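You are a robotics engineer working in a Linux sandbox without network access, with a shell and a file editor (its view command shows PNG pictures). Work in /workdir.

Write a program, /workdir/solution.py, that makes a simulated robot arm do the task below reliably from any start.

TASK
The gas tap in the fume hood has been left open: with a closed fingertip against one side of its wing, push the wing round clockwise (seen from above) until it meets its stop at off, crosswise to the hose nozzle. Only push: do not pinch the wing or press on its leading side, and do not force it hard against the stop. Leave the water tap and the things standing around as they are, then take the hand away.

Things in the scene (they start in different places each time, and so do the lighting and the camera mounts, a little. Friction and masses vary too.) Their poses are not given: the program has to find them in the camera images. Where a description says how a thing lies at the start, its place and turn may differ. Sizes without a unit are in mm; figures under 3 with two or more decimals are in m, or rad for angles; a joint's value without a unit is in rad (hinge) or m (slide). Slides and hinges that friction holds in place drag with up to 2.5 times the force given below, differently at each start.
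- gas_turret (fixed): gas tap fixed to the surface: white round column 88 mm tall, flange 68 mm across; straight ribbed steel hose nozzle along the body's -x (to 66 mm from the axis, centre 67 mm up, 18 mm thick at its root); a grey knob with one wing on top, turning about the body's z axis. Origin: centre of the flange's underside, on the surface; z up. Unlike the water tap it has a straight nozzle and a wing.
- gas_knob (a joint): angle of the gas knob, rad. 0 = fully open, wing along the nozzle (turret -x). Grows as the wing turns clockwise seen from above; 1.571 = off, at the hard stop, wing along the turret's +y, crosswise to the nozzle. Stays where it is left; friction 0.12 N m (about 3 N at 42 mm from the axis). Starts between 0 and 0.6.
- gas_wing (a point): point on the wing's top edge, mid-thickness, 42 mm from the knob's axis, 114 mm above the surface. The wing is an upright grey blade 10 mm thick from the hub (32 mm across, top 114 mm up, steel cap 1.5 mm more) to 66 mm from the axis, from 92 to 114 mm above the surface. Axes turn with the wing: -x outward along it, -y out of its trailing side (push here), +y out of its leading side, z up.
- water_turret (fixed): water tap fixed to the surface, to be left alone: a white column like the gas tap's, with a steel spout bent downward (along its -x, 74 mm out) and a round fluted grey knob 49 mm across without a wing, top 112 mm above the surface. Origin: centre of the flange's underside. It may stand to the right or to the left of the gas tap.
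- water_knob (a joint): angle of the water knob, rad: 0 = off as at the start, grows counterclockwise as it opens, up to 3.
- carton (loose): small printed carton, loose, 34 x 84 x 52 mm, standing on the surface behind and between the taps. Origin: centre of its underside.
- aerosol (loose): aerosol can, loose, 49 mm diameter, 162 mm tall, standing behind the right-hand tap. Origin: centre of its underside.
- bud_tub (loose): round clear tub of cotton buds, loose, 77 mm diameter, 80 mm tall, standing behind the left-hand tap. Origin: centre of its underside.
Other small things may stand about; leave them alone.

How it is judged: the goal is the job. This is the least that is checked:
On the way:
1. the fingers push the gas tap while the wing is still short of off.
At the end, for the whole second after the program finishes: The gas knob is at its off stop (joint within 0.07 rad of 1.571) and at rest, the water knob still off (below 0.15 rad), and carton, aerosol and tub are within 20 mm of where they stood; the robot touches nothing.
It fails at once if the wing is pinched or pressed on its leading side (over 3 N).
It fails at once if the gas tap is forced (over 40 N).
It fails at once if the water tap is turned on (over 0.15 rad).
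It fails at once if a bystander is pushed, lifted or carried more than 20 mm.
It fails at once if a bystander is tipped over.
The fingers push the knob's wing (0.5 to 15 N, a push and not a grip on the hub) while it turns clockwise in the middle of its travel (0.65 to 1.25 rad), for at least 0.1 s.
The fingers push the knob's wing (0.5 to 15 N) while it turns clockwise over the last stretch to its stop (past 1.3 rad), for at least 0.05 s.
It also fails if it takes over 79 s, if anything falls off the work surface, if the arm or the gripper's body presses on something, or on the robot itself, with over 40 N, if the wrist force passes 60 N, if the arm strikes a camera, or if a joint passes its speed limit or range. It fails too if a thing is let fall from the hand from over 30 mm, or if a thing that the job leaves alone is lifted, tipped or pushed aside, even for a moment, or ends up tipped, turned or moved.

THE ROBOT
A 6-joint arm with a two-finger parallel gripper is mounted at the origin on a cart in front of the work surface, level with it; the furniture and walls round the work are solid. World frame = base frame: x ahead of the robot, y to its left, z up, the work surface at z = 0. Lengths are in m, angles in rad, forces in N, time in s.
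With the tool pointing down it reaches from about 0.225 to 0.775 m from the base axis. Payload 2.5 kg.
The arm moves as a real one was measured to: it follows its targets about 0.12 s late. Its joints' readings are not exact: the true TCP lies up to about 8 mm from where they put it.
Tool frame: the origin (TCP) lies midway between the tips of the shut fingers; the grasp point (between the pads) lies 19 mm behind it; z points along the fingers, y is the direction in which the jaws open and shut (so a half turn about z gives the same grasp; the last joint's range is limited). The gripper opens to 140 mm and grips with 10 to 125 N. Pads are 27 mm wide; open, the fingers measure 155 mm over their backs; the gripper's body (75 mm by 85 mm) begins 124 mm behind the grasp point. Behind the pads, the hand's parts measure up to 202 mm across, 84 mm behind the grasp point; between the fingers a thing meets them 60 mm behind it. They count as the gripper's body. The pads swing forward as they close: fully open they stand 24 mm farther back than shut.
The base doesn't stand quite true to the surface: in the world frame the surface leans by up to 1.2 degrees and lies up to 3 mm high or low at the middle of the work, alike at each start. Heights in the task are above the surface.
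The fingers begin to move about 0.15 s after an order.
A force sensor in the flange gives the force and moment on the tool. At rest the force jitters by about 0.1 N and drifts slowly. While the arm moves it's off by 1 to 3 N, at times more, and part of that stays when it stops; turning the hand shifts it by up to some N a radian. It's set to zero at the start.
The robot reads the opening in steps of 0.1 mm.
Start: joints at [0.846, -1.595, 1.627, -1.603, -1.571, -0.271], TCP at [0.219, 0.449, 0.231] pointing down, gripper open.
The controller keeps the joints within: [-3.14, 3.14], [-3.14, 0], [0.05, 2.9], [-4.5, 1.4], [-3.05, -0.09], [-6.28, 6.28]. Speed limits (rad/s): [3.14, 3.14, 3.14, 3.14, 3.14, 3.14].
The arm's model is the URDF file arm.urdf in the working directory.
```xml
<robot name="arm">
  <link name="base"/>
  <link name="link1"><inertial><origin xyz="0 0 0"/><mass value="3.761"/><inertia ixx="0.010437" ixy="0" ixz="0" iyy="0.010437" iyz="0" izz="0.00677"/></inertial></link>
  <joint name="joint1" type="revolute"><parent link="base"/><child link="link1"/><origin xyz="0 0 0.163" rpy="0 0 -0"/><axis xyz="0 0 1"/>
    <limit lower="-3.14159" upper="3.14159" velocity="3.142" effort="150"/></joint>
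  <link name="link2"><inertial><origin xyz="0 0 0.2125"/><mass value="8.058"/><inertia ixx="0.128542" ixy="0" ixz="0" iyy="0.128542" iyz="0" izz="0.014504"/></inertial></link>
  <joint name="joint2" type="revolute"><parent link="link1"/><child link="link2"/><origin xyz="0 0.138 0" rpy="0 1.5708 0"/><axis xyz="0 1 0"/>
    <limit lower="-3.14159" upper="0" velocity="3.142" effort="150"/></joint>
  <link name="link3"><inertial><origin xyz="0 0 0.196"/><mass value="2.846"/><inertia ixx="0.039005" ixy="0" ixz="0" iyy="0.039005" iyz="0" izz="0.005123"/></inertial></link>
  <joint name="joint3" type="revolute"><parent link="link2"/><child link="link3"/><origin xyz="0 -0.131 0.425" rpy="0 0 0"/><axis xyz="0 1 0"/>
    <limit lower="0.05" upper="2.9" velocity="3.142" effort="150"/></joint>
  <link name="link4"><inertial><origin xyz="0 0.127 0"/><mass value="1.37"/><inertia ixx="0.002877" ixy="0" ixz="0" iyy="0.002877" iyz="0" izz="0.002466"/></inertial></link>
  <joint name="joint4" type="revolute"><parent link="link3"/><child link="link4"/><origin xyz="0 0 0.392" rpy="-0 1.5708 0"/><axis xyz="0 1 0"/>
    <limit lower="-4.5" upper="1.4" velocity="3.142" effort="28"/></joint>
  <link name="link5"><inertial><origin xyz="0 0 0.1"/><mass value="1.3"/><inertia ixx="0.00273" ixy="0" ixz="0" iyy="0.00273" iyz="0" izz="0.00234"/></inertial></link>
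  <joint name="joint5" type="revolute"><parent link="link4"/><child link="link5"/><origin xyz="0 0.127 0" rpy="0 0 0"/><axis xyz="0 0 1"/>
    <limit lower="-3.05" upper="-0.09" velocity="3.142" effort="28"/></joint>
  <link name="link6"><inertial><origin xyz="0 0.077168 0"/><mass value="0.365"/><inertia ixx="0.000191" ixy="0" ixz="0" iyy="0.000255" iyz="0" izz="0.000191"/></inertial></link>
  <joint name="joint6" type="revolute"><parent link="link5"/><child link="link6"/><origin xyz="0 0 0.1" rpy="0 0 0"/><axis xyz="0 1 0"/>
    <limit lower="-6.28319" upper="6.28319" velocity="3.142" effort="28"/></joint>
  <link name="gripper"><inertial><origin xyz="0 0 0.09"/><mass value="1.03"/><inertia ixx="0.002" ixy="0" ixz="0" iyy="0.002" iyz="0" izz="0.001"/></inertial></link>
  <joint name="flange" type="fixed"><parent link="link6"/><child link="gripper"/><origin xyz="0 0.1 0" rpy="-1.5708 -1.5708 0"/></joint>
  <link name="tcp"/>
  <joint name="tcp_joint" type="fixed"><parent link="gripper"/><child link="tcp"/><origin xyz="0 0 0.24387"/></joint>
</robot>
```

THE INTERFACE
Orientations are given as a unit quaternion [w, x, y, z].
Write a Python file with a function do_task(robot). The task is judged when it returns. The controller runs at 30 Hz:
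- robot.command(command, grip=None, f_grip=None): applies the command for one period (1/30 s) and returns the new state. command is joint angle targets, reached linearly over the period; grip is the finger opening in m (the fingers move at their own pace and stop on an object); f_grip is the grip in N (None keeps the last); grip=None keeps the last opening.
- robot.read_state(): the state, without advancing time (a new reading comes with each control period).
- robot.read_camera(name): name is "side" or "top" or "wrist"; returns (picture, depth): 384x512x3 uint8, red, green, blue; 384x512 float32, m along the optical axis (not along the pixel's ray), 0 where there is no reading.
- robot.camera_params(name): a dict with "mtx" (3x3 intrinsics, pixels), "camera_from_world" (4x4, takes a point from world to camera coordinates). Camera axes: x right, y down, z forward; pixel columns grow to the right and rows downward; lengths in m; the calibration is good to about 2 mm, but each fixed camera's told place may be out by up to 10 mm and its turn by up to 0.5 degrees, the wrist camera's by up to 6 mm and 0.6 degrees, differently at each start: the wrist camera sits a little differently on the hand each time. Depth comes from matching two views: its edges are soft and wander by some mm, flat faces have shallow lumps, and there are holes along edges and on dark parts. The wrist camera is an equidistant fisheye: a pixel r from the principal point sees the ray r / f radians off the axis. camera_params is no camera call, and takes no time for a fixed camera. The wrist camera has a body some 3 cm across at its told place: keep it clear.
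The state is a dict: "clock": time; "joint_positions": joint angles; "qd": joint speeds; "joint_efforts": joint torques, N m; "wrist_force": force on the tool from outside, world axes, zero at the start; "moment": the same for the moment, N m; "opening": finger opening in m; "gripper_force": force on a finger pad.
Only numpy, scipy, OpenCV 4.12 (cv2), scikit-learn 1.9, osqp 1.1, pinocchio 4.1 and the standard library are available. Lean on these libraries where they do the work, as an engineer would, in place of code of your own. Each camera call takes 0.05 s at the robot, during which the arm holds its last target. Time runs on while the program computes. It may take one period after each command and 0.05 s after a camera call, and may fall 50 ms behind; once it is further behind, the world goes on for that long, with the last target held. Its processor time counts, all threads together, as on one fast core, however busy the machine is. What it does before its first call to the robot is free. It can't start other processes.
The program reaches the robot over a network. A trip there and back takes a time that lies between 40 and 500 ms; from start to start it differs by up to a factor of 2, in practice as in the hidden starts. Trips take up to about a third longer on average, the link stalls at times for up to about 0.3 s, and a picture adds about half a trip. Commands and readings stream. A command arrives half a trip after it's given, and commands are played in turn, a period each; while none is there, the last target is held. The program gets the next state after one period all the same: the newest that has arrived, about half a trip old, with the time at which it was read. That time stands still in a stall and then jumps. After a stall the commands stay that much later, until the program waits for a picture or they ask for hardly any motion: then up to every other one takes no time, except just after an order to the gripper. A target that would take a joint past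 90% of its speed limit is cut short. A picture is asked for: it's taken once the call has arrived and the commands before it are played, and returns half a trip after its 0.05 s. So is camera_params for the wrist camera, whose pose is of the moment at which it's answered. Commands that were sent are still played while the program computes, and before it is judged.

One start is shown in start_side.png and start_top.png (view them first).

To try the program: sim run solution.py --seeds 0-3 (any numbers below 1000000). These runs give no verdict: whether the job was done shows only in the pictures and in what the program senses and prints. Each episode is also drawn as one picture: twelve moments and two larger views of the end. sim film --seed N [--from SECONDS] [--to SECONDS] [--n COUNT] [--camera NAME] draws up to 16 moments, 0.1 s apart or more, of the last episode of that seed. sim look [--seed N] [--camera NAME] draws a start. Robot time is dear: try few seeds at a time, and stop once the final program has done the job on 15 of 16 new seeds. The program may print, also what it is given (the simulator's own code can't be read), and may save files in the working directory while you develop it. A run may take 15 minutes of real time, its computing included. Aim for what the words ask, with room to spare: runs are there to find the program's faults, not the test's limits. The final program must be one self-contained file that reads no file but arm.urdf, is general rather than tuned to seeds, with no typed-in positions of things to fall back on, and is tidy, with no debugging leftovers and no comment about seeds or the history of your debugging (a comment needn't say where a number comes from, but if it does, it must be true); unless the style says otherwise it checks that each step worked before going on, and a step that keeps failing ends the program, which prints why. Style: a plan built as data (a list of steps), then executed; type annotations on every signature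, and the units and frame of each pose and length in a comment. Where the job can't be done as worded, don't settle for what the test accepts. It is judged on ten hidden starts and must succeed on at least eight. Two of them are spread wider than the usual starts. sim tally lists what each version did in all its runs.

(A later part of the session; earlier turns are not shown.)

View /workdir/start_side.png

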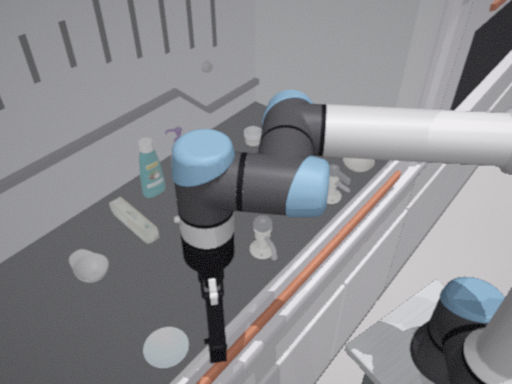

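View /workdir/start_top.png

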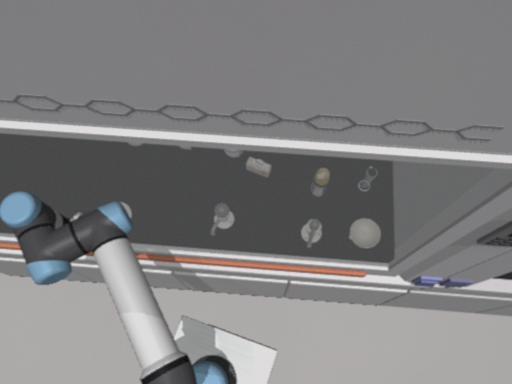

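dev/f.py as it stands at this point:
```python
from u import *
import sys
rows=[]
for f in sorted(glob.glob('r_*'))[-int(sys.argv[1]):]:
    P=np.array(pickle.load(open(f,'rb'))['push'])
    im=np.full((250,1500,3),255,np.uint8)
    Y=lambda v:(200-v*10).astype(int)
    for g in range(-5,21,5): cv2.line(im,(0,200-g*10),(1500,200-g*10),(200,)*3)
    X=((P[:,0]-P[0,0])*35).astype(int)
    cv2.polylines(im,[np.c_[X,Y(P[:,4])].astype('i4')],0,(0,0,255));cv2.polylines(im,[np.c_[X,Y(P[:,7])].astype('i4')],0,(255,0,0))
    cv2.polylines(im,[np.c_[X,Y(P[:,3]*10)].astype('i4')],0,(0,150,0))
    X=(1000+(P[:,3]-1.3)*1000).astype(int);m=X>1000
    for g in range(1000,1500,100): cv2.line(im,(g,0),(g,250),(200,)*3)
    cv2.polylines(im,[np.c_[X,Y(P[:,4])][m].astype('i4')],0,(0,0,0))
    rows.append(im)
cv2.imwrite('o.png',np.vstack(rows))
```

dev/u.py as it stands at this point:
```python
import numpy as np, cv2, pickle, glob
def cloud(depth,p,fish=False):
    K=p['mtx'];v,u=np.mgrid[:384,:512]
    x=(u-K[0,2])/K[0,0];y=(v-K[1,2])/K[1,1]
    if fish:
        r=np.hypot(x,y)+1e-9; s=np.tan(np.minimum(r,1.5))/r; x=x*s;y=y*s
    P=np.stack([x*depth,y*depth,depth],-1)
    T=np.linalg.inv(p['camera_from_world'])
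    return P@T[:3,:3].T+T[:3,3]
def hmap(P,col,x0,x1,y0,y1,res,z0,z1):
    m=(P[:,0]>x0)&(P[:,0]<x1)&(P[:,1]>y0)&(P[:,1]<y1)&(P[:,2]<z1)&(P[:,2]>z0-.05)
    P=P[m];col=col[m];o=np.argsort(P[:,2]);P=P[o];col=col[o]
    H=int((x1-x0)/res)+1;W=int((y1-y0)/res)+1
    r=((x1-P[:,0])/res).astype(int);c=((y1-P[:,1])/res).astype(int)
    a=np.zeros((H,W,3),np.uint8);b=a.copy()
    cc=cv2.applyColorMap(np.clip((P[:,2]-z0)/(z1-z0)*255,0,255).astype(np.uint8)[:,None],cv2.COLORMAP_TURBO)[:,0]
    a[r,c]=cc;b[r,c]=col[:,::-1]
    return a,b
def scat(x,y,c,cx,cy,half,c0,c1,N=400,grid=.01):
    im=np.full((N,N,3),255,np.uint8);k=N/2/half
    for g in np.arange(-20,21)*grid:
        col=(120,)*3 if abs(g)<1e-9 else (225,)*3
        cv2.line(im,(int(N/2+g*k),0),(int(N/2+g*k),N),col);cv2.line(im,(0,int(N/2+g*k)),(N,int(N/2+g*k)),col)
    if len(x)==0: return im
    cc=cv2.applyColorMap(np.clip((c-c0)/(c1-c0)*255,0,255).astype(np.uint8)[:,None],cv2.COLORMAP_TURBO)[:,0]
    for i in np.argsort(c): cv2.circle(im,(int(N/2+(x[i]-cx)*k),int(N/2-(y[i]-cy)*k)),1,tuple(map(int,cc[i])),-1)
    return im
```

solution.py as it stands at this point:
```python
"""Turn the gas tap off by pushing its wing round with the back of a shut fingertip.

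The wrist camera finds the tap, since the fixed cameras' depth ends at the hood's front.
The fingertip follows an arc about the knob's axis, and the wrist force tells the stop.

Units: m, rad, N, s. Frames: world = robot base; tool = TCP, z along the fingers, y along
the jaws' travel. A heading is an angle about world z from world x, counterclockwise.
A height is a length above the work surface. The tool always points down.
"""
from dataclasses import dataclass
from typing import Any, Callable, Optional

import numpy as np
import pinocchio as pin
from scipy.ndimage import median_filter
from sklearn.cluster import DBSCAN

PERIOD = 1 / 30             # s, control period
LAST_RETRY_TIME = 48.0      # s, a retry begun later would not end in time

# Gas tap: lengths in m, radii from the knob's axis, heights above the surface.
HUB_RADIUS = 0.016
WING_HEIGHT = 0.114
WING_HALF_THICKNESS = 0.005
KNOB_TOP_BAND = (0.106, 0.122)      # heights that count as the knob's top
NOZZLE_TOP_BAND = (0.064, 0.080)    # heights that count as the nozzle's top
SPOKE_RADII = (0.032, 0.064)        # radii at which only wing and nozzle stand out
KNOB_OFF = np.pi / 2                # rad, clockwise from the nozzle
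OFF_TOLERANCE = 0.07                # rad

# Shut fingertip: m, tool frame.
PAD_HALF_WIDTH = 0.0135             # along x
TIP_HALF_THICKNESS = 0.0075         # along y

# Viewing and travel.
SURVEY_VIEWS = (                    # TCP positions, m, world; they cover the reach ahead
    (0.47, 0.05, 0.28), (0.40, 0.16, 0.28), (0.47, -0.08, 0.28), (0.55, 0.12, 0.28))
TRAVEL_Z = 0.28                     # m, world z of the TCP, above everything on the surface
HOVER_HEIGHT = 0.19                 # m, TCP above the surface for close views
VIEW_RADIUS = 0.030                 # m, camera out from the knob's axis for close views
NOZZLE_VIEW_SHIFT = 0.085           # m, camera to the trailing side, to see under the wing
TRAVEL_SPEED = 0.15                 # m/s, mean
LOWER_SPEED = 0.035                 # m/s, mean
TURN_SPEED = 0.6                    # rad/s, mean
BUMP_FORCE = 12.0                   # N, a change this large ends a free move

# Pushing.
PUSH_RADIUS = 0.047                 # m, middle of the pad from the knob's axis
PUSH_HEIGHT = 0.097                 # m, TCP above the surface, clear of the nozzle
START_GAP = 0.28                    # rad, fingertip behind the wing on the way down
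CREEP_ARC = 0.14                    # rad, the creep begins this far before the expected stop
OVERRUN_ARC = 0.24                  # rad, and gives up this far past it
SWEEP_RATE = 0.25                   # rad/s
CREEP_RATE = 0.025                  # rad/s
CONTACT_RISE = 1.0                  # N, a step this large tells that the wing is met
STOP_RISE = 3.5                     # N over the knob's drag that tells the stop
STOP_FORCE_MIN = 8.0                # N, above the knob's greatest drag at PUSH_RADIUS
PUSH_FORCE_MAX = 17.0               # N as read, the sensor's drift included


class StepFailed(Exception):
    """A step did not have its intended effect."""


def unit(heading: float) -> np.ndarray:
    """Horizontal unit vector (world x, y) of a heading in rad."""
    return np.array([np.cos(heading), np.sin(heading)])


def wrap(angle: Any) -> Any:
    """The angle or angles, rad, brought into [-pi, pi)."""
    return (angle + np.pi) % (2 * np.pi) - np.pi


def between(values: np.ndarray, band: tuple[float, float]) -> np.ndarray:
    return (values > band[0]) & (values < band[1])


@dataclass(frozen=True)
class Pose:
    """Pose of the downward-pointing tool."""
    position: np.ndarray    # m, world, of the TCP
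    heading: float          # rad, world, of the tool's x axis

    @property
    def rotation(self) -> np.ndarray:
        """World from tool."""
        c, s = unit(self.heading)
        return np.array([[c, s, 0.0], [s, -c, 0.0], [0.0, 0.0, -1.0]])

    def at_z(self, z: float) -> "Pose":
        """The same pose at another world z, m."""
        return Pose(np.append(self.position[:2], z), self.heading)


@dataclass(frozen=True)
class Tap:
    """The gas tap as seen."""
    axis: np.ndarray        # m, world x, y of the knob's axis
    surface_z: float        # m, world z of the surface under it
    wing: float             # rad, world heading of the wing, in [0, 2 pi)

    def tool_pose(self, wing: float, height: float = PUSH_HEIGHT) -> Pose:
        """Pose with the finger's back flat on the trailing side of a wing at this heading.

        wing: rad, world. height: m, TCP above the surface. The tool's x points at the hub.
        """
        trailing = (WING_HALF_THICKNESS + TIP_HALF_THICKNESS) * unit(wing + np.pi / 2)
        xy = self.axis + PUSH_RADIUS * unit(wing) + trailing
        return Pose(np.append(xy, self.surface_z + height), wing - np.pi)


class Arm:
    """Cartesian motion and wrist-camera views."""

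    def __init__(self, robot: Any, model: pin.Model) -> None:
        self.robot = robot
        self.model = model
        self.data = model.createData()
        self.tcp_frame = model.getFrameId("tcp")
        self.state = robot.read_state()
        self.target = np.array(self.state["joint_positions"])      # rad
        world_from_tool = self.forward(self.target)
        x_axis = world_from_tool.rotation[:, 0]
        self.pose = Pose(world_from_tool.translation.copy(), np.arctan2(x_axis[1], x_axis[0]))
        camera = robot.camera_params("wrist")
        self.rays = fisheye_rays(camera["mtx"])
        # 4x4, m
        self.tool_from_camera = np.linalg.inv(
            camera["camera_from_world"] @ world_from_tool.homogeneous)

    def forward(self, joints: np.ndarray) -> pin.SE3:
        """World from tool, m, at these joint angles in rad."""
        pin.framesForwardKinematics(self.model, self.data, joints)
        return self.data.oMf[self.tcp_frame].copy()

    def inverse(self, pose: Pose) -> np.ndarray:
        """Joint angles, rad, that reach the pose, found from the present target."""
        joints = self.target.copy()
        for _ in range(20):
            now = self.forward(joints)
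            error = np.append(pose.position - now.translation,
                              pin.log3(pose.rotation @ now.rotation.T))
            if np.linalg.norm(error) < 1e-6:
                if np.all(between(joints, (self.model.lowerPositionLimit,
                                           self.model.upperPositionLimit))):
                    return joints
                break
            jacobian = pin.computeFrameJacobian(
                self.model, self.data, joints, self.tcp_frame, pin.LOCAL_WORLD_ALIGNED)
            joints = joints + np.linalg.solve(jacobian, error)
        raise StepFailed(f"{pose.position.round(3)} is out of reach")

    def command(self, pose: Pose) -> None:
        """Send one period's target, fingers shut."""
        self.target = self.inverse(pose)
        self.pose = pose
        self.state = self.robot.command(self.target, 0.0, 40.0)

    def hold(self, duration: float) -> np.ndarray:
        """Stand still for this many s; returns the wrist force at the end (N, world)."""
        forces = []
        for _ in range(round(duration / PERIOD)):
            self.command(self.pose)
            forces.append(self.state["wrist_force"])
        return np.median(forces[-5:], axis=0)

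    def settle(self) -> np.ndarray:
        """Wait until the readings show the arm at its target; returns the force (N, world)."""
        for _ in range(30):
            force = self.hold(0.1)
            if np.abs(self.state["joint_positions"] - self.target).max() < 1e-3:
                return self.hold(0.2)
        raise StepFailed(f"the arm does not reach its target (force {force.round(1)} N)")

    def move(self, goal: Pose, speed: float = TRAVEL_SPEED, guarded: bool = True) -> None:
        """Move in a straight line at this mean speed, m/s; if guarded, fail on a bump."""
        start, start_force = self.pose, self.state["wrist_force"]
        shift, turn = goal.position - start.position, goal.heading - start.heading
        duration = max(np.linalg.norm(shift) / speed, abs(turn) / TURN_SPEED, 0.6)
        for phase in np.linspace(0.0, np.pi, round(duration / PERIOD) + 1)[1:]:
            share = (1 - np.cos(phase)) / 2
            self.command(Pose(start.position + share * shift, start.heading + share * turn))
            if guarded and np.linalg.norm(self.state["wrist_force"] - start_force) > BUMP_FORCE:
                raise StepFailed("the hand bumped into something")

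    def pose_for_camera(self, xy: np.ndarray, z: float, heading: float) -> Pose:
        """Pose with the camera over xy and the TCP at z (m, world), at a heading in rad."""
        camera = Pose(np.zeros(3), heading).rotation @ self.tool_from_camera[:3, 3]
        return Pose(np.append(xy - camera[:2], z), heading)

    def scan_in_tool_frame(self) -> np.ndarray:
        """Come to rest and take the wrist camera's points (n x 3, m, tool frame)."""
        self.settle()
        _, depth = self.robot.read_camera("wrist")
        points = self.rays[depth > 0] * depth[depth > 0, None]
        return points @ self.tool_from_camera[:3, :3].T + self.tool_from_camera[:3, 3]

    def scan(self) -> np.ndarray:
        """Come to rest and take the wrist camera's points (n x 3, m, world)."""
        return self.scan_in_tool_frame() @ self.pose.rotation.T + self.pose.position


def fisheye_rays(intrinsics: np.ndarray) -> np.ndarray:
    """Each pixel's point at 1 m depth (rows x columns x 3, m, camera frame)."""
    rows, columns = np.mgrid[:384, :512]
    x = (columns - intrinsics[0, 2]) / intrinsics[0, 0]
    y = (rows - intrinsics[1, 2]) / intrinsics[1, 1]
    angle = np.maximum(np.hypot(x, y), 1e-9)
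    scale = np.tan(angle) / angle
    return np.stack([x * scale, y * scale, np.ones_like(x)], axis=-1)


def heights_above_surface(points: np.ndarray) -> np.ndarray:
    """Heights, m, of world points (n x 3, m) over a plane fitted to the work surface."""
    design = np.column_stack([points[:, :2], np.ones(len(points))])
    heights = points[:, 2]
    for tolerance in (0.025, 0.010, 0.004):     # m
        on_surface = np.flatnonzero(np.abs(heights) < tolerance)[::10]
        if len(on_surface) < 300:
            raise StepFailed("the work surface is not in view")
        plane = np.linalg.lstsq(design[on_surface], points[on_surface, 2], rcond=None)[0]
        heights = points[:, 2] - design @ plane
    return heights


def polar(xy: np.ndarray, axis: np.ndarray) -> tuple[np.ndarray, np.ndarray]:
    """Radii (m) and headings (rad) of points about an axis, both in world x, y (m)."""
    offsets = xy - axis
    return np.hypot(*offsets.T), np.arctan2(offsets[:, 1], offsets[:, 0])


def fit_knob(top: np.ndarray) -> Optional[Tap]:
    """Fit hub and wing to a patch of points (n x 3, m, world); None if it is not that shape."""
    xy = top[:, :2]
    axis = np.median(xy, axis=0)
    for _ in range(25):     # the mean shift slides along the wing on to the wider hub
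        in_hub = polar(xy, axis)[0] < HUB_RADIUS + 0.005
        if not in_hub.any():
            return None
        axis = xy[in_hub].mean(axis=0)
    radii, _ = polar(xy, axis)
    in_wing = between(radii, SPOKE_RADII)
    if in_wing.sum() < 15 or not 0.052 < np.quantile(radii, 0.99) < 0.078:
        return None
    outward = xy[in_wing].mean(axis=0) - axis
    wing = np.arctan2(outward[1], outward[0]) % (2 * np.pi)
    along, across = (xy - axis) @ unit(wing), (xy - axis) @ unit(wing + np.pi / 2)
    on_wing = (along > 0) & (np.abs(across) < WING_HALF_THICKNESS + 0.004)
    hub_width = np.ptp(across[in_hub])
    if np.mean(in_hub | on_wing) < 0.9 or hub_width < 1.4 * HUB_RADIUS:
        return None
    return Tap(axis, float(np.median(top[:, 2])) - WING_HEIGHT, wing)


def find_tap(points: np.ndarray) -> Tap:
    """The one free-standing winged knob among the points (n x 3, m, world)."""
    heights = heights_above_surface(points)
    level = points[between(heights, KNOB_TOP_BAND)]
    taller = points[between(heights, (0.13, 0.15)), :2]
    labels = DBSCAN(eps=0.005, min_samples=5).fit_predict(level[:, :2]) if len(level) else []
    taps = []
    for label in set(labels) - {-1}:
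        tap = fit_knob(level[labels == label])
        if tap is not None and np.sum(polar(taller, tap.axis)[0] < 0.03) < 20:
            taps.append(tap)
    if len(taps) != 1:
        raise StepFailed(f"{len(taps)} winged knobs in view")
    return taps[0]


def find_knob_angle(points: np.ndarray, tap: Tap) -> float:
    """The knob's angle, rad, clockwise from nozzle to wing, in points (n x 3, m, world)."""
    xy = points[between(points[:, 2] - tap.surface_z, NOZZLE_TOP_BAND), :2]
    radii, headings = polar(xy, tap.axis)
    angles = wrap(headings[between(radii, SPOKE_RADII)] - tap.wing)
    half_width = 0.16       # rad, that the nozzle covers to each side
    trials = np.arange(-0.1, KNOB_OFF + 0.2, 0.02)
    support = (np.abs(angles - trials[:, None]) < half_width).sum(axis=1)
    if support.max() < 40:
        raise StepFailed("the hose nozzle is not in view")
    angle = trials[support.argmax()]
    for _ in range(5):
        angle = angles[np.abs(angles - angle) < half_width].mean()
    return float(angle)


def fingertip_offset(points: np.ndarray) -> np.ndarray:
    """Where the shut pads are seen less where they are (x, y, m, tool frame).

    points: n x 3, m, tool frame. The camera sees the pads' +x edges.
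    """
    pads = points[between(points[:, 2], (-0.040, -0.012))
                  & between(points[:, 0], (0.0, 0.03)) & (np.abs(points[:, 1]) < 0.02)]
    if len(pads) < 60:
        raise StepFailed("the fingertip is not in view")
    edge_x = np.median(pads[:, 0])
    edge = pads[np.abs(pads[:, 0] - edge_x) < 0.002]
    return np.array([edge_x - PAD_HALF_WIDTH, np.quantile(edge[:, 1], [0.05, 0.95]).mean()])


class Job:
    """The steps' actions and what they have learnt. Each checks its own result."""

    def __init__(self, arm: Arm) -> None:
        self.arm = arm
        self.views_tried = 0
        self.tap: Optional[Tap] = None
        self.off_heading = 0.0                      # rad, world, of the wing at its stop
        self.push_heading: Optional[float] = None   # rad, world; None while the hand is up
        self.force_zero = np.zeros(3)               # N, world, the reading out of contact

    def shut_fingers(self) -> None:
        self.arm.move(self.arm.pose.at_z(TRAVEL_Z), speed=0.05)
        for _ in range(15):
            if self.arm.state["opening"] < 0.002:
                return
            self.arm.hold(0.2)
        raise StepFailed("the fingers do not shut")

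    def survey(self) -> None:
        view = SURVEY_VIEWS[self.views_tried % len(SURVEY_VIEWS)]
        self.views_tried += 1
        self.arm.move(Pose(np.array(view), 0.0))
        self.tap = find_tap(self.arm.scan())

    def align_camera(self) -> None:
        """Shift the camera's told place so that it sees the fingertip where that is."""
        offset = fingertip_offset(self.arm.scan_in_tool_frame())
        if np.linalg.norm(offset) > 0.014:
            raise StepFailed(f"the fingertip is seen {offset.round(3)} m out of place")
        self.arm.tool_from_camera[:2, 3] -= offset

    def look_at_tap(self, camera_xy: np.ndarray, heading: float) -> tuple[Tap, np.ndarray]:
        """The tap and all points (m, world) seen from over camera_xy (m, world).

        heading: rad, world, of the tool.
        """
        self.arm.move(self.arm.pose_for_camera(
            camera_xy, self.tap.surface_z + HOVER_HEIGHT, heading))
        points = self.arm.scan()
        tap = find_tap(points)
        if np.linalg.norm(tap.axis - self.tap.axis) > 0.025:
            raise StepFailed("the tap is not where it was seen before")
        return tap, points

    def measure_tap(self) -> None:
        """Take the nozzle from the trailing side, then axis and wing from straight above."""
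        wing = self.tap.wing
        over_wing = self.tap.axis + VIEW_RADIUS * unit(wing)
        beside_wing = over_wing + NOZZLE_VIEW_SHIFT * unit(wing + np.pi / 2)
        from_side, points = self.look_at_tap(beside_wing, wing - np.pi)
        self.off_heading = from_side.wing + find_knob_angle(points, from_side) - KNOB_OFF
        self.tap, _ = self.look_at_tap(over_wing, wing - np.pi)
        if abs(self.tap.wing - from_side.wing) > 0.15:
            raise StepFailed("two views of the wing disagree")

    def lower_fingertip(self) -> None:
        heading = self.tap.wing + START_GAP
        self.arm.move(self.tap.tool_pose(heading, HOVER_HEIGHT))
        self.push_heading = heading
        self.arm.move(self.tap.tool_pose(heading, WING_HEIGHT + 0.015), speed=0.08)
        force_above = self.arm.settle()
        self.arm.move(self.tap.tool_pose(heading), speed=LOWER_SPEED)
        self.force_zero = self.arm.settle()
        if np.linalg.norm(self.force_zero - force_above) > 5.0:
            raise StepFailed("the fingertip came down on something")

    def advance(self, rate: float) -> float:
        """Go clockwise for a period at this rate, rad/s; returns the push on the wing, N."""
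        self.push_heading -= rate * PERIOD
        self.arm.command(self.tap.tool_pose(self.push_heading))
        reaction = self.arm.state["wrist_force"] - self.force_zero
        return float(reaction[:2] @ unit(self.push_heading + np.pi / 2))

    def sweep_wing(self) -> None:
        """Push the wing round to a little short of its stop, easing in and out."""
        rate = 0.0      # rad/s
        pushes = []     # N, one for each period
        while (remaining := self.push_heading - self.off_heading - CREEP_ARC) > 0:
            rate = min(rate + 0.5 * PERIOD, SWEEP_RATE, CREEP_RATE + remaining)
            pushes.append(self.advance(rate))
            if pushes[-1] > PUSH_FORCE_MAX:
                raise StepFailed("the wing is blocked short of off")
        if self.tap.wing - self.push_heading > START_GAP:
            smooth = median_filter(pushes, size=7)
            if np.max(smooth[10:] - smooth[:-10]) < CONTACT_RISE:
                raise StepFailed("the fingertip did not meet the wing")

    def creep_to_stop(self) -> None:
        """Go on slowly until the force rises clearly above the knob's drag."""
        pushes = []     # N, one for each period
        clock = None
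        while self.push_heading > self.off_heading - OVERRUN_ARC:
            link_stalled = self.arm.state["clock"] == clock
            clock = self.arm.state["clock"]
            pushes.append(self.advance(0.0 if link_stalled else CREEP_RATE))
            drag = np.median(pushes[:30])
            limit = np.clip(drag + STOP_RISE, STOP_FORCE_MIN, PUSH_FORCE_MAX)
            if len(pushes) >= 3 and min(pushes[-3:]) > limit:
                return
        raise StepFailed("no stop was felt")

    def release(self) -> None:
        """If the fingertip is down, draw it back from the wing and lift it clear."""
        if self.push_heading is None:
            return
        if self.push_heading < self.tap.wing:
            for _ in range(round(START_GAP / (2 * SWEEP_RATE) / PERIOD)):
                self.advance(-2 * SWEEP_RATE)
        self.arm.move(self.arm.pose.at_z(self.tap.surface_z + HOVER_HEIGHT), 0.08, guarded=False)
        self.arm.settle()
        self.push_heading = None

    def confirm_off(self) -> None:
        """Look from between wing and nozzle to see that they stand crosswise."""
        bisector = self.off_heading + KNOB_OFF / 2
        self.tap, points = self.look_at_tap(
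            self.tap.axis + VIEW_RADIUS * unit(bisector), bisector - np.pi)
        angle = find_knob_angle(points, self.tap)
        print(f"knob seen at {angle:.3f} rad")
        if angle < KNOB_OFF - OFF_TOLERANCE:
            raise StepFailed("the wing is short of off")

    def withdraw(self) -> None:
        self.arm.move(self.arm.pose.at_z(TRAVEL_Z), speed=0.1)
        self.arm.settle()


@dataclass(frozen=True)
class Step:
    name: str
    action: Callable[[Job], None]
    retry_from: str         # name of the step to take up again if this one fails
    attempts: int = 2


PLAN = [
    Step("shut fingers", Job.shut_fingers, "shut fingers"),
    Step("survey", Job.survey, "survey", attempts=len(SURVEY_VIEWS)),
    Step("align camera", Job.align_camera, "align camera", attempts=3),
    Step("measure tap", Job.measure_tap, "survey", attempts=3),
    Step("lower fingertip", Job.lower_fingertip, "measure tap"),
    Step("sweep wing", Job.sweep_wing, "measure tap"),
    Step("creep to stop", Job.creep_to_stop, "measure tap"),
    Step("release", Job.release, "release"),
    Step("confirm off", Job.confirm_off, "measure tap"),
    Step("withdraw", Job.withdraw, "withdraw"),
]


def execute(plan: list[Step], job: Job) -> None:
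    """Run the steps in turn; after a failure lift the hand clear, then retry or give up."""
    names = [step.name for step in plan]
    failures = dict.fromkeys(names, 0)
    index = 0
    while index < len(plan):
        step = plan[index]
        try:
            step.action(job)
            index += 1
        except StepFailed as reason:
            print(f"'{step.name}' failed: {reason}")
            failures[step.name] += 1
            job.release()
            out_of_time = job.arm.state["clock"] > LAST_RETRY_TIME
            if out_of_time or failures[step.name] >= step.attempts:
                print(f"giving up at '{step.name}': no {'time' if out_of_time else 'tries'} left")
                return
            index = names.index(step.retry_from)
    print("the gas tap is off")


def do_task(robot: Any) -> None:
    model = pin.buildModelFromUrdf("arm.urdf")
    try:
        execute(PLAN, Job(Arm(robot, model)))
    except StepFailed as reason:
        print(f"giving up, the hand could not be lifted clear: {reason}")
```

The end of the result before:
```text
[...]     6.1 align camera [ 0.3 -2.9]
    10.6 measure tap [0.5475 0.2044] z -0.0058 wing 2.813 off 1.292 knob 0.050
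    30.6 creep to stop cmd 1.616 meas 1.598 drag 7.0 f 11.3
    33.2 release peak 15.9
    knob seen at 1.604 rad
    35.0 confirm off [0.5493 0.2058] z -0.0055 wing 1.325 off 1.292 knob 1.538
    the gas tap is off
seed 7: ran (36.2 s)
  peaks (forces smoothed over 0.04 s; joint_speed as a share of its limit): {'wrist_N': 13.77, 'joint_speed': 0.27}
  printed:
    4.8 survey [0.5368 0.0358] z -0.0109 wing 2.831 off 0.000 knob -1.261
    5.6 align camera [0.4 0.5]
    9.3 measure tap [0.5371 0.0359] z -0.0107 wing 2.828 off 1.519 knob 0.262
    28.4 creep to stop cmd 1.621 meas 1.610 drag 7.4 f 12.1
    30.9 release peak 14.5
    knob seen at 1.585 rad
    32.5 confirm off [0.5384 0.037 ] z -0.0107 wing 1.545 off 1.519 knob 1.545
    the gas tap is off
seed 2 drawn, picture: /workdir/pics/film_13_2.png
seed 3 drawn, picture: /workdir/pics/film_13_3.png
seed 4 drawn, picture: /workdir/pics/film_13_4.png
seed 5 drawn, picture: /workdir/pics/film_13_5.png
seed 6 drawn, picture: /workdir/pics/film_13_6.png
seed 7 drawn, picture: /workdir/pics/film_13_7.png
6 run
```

```bash
cd /workdir/dev; python3 f.py 6; cat > c.py <<'E'
import sys;sys.path.insert(0,'..')
from u import *
import solution as S
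tiles=[]
for f in sorted(glob.glob('r_*'))[-int(sys.argv[1]):]:
    L=pickle.load(open(f,'rb'));W=[]
    for (im,de),(p,h,C) in L['scans']:
        Q=(L['rays'][de>0]*de[de>0,None])@C[:3,:3].T+C[:3,3];W.append(Q@S.Pose(p,h).rotation.T+p)
    tap=S.find_tap(W[-1]);t0=S.find_tap(W[-2])
    # tall things near the tap, from the last view
    P=W[-1];hh=P[:,2]-tap.surface_z;r,a=S.polar(P[:,:2],tap.axis)
    m=(hh>.13)&(hh<.185)&(np.linalg.norm(P[:,:2]-p[:2],axis=1)>.06);m2=(hh>.09)&(hh<.185)&(r>.08)&(np.linalg.norm(P[:,:2]-p[:2],axis=1)>.06)
    print(f[-8:],'nearest tall',np.sort(r[m])[20].round(3) if m.sum()>20 else None, np.sort(r[m2])[20].round(3) if m2.sum()>20 else None)
    Wc=S.Pose(p,h);T=np.eye(4);T[:3,:3]=Wc.rotation;T[:3,3]=p;Ci=np.linalg.inv(T@C)
    # rectify the last picture at wing and nozzle height
    g=(np.arange(300)-150)*.0006;X,Y=np.meshgrid(g,g)
    xy=tap.axis+X[...,None]*S.unit(tap.wing+np.pi)+Y[...,None]*S.unit(tap.wing+np.pi/2)
    Z=np.where((Y>.026),.067,.114)+tap.surface_z
    c=np.dstack([xy,Z])@Ci[:3,:3].T+Ci[:3,3];th=np.arctan2(np.hypot(c[...,0],c[...,1]),c[...,2]);k=297.3186*th/np.hypot(c[...,0],c[...,1])
    o=cv2.remap(im[...,::-1],(253.714+k*c[...,0]).astype('f4'),(195.713+k*c[...,1]).astype('f4'),cv2.INTER_CUBIC)
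    o[150,::3]=(0,0,255);o[::3,150]=(0,0,255);tiles.append(o)
while len(tiles)%4: tiles.append(tiles[0]*0)
cv2.imwrite('o2.png',np.vstack([np.hstack(tiles[i:i+4]) for i in range(0,len(tiles),4)]))
E
python3 c.py 8
```

View /workdir/dev/o.png

View /workdir/dev/o2.png

```text
5066.pkl nearest tall 0.078 0.08
6139.pkl nearest tall 0.232 0.195
8506.pkl nearest tall 0.127 0.119
0357.pkl nearest tall 0.153 0.151
4489.pkl nearest tall 0.219 0.204
4508.pkl nearest tall 0.189 0.182
0805.pkl nearest tall 0.159 0.152
2648.pkl nearest tall 0.211 0.205
```

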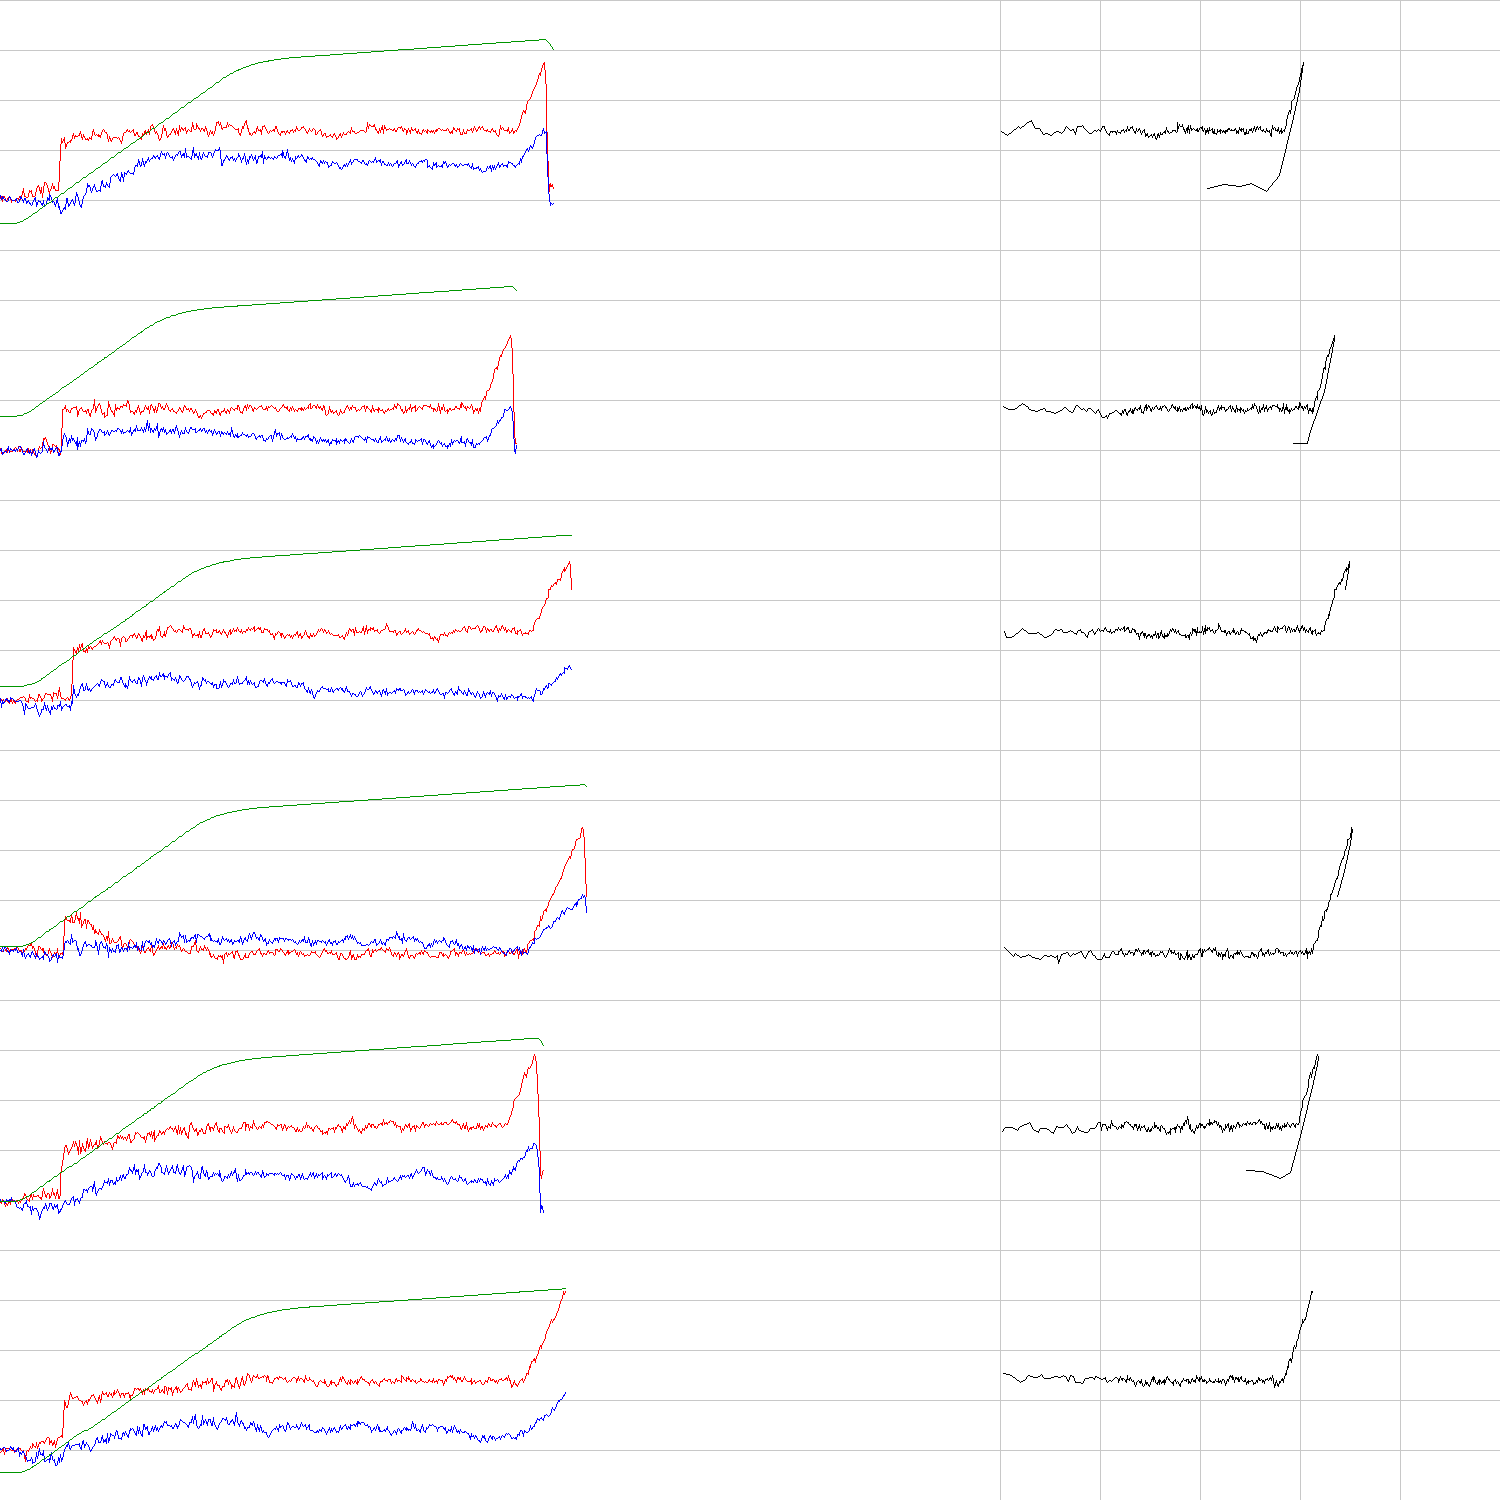

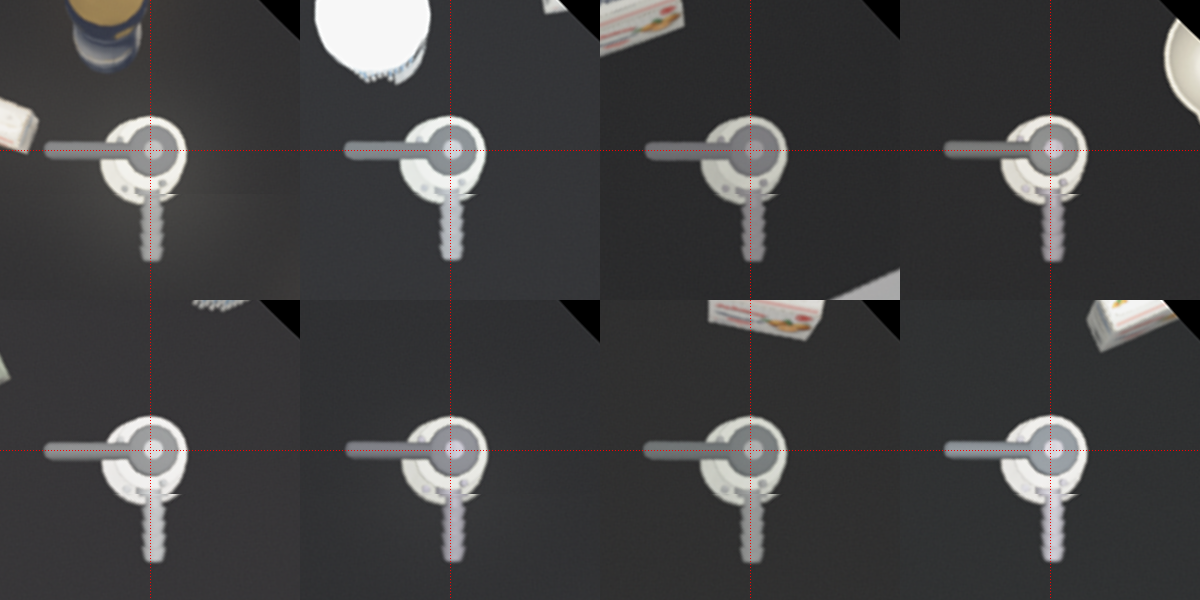

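```bash
cd /workdir; python3 - <<'E'
s=open('solution.py').read()
def r(a,b):
    global s
    assert s.count(a)==1,a
    s=s.replace(a,b)
r("PUSH_RADIUS = 0.047 ","PUSH_RADIUS = 0.044 ")
r("START_GAP = 0.28                    # rad, fingertip behind the wing on the way down",
  "TOE_IN = 0.08                       # rad, so that the pad's outer edge bears on the wing\nSTART_GAP = 0.28                    # rad, fingertip behind the wing on the way down")
r("CREEP_ARC = 0.14 ","CREEP_ARC = 0.16 ")
r("STOP_FORCE_MIN = 8.0                # N, above the knob's greatest drag at PUSH_RADIUS","DRAG_MAX = 5.5                      # N, the knob's greatest drag at the pad's outer edge")
r("finger's back flat on the trailing side","finger's back on the trailing side")
r('''        trailing = (WING_HALF_THICKNESS + TIP_HALF_THICKNESS) * unit(wing + np.pi / 2)
        xy = self.axis + PUSH_RADIUS * unit(wing) + trailing
        return Pose(np.append(xy, self.surface_z + height), wing - np.pi)
''','''        behind = WING_HALF_THICKNESS + TIP_HALF_THICKNESS + PAD_HALF_WIDTH * np.sin(TOE_IN)
        xy = self.axis + PUSH_RADIUS * unit(wing) + behind * unit(wing + np.pi / 2)
        return Pose(np.append(xy, self.surface_z + height), wing - np.pi - TOE_IN)
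''')
r('''    return Tap(axis, float(''','''    hub_flanks = in_hub & (np.abs(across) > WING_HALF_THICKNESS + 0.003)
    axis = axis + along[hub_flanks].mean() * unit(wing)     # undoes the pull of the wing's root
    return Tap(axis, float(''')
r('''        self.force_zero = np.zeros(3) ''','''        self.wing_met = False                       # the sweep ended in contact with the wing
        self.force_zero = np.zeros(3) ''')
r('''        if self.tap.wing - self.push_heading > START_GAP:
            smooth = median_filter(pushes, size=7)
            if np.max(smooth[10:] - smooth[:-10]) < CONTACT_RISE:
                raise StepFailed("the fingertip did not meet the wing")
''','''        self.wing_met = self.tap.wing - self.push_heading > START_GAP
        if self.wing_met:
            smooth = median_filter(pushes, size=7)
            if np.max(smooth[10:] - smooth[:-10]) < CONTACT_RISE:
                raise StepFailed("the fingertip did not meet the wing")
''')
r("# the sweep ended in contact with the wing","# the sweep went well into the wing")
r('''            drag = np.median(pushes[:30])
            limit = np.clip(drag + STOP_RISE, STOP_FORCE_MIN, PUSH_FORCE_MAX)
            if len(pushes) >= 3 and min(pushes[-3:]) > limit:
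''','''            drag = np.median(pushes[:45]) if self.wing_met else DRAG_MAX
            if len(pushes) >= 3 and min(pushes[-3:]) > min(drag + STOP_RISE, PUSH_FORCE_MAX):
''')
open('solution.py','w').write(s)
E
cat solution.py dev/tail.py > dev/dbg.py
cat solution.py - dev/tail.py > dev/fault.py <<'E'

_n=[0]
def _creep(j):
    _n[0]+=1
    if _n[0]>1: Job.creep_to_stop(j)
    else: [j.advance(CREEP_RATE) for _ in range(5)]
PLAN[6]=Step("creep to stop",_creep,"measure tap")
E
(cd dev; python3 c.py 8 >/dev/null); sim run dev/fault.py --seeds 8;  sim run dev/dbg.py --seeds 9-11; cd dev; cp o2.png o3.png; python3 f.py 4
```

View /workdir/dev/o3.png

View /workdir/dev/o.png

```text
seed 8: ran (57.45 s)
  peaks (forces smoothed over 0.04 s; joint_speed as a share of its limit): {'wrist_N': 17.27, 'joint_speed': 0.32}
  printed:
    5.6 survey [0.5225 0.2549] z -0.0094 wing 3.209 off 0.000 knob -1.638
    6.6 align camera [1.6 0.8]
    11.3 measure tap [0.5236 0.2551] z -0.0084 wing 3.204 off 1.926 knob 0.293
    23.3 creep to stop cmd 1.415 meas 1.474 drag 0.3 f 0.9
    26.0 release peak 3.8
    knob seen at 1.388 rad
    'confirm off' failed: the wing is short of off
    32.4 measure tap [0.5219 0.2556] z -0.0079 wing 2.097 off 1.918 knob 1.392
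    48.6 creep to stop cmd 1.627 meas 1.692 drag -0.9 f 9.8
    51.2 release peak 14.3
    knob seen at 1.556 rad
    53.2 confirm off [0.5225 0.2558] z -0.0081 wing 1.942 off 1.918 knob 1.547
    the gas tap is off
seed 8 drawn, picture: /workdir/pics/film_14_8.png
1 run
seed 9: ran (35.21 s)
  peaks (forces smoothed over 0.04 s; joint_speed as a share of its limit): {'wrist_N': 12.22, 'joint_speed': 0.29}
  printed:
    5.0 survey [0.5728 0.0012] z -0.0070 wing 3.098 off 0.000 knob -1.527
    5.8 align camera [-0.5 -3.1]
    9.9 measure tap [0.5721 0.0037] z -0.0071 wing 3.094 off 1.760 knob 0.237
    27.4 creep to stop cmd 1.562 meas 1.633 drag 6.8 f 10.5
    29.8 release peak 12.4
    knob seen at 1.551 rad
    31.5 confirm off [0.5714 0.0028] z -0.0071 wing 1.797 off 1.760 knob 1.534
    the gas tap is off
seed 10: ran (37.75 s)
  peaks (forces smoothed over 0.04 s; joint_speed as a share of its limit): {'wrist_N': 12.61, 'joint_speed': 0.42}
  printed:
    5.2 survey [0.5372 0.2035] z -0.0109 wing 2.123 off 0.000 knob -0.552
    6.0 align camera [2.9 3.2]
    11.1 measure tap [0.54   0.1995] z -0.0113 wing 2.074 off 1.074 knob 0.571
    29.3 creep to stop cmd 1.605 meas 1.672 drag 3.5 f 7.8
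    31.8 release peak 11.0
    knob seen at 1.552 rad
    33.7 confirm off [0.5402 0.1989] z -0.0112 wing 1.097 off 1.074 knob 1.548
    the gas tap is off
seed 11: ran (40.4 s)
  peaks (forces smoothed over 0.04 s; joint_speed as a share of its limit): {'wrist_N': 12.86, 'joint_speed': 0.39}
  printed:
    5.3 survey [0.46   0.1528] z -0.0117 wing 2.164 off 0.000 knob -0.594
    6.3 align camera [ 4.3 -2.9]
    11.7 measure tap [0.4612 0.1565] z -0.0115 wing 2.142 off 0.960 knob 0.389
    31.7 creep to stop cmd 1.629 meas 1.695 drag 4.4 f 8.2
    34.2 release peak 10.2
    knob seen at 1.578 rad
    36.2 confirm off [0.4612 0.1579] z -0.0113 wing 0.964 off 0.960 knob 1.567
    the gas tap is off
seed 9 drawn, picture: /workdir/pics/film_17_9.png
seed 10 drawn, picture: /workdir/pics/film_17_10.png
seed 11 drawn, picture: /workdir/pics/film_17_11.png
3 run
```

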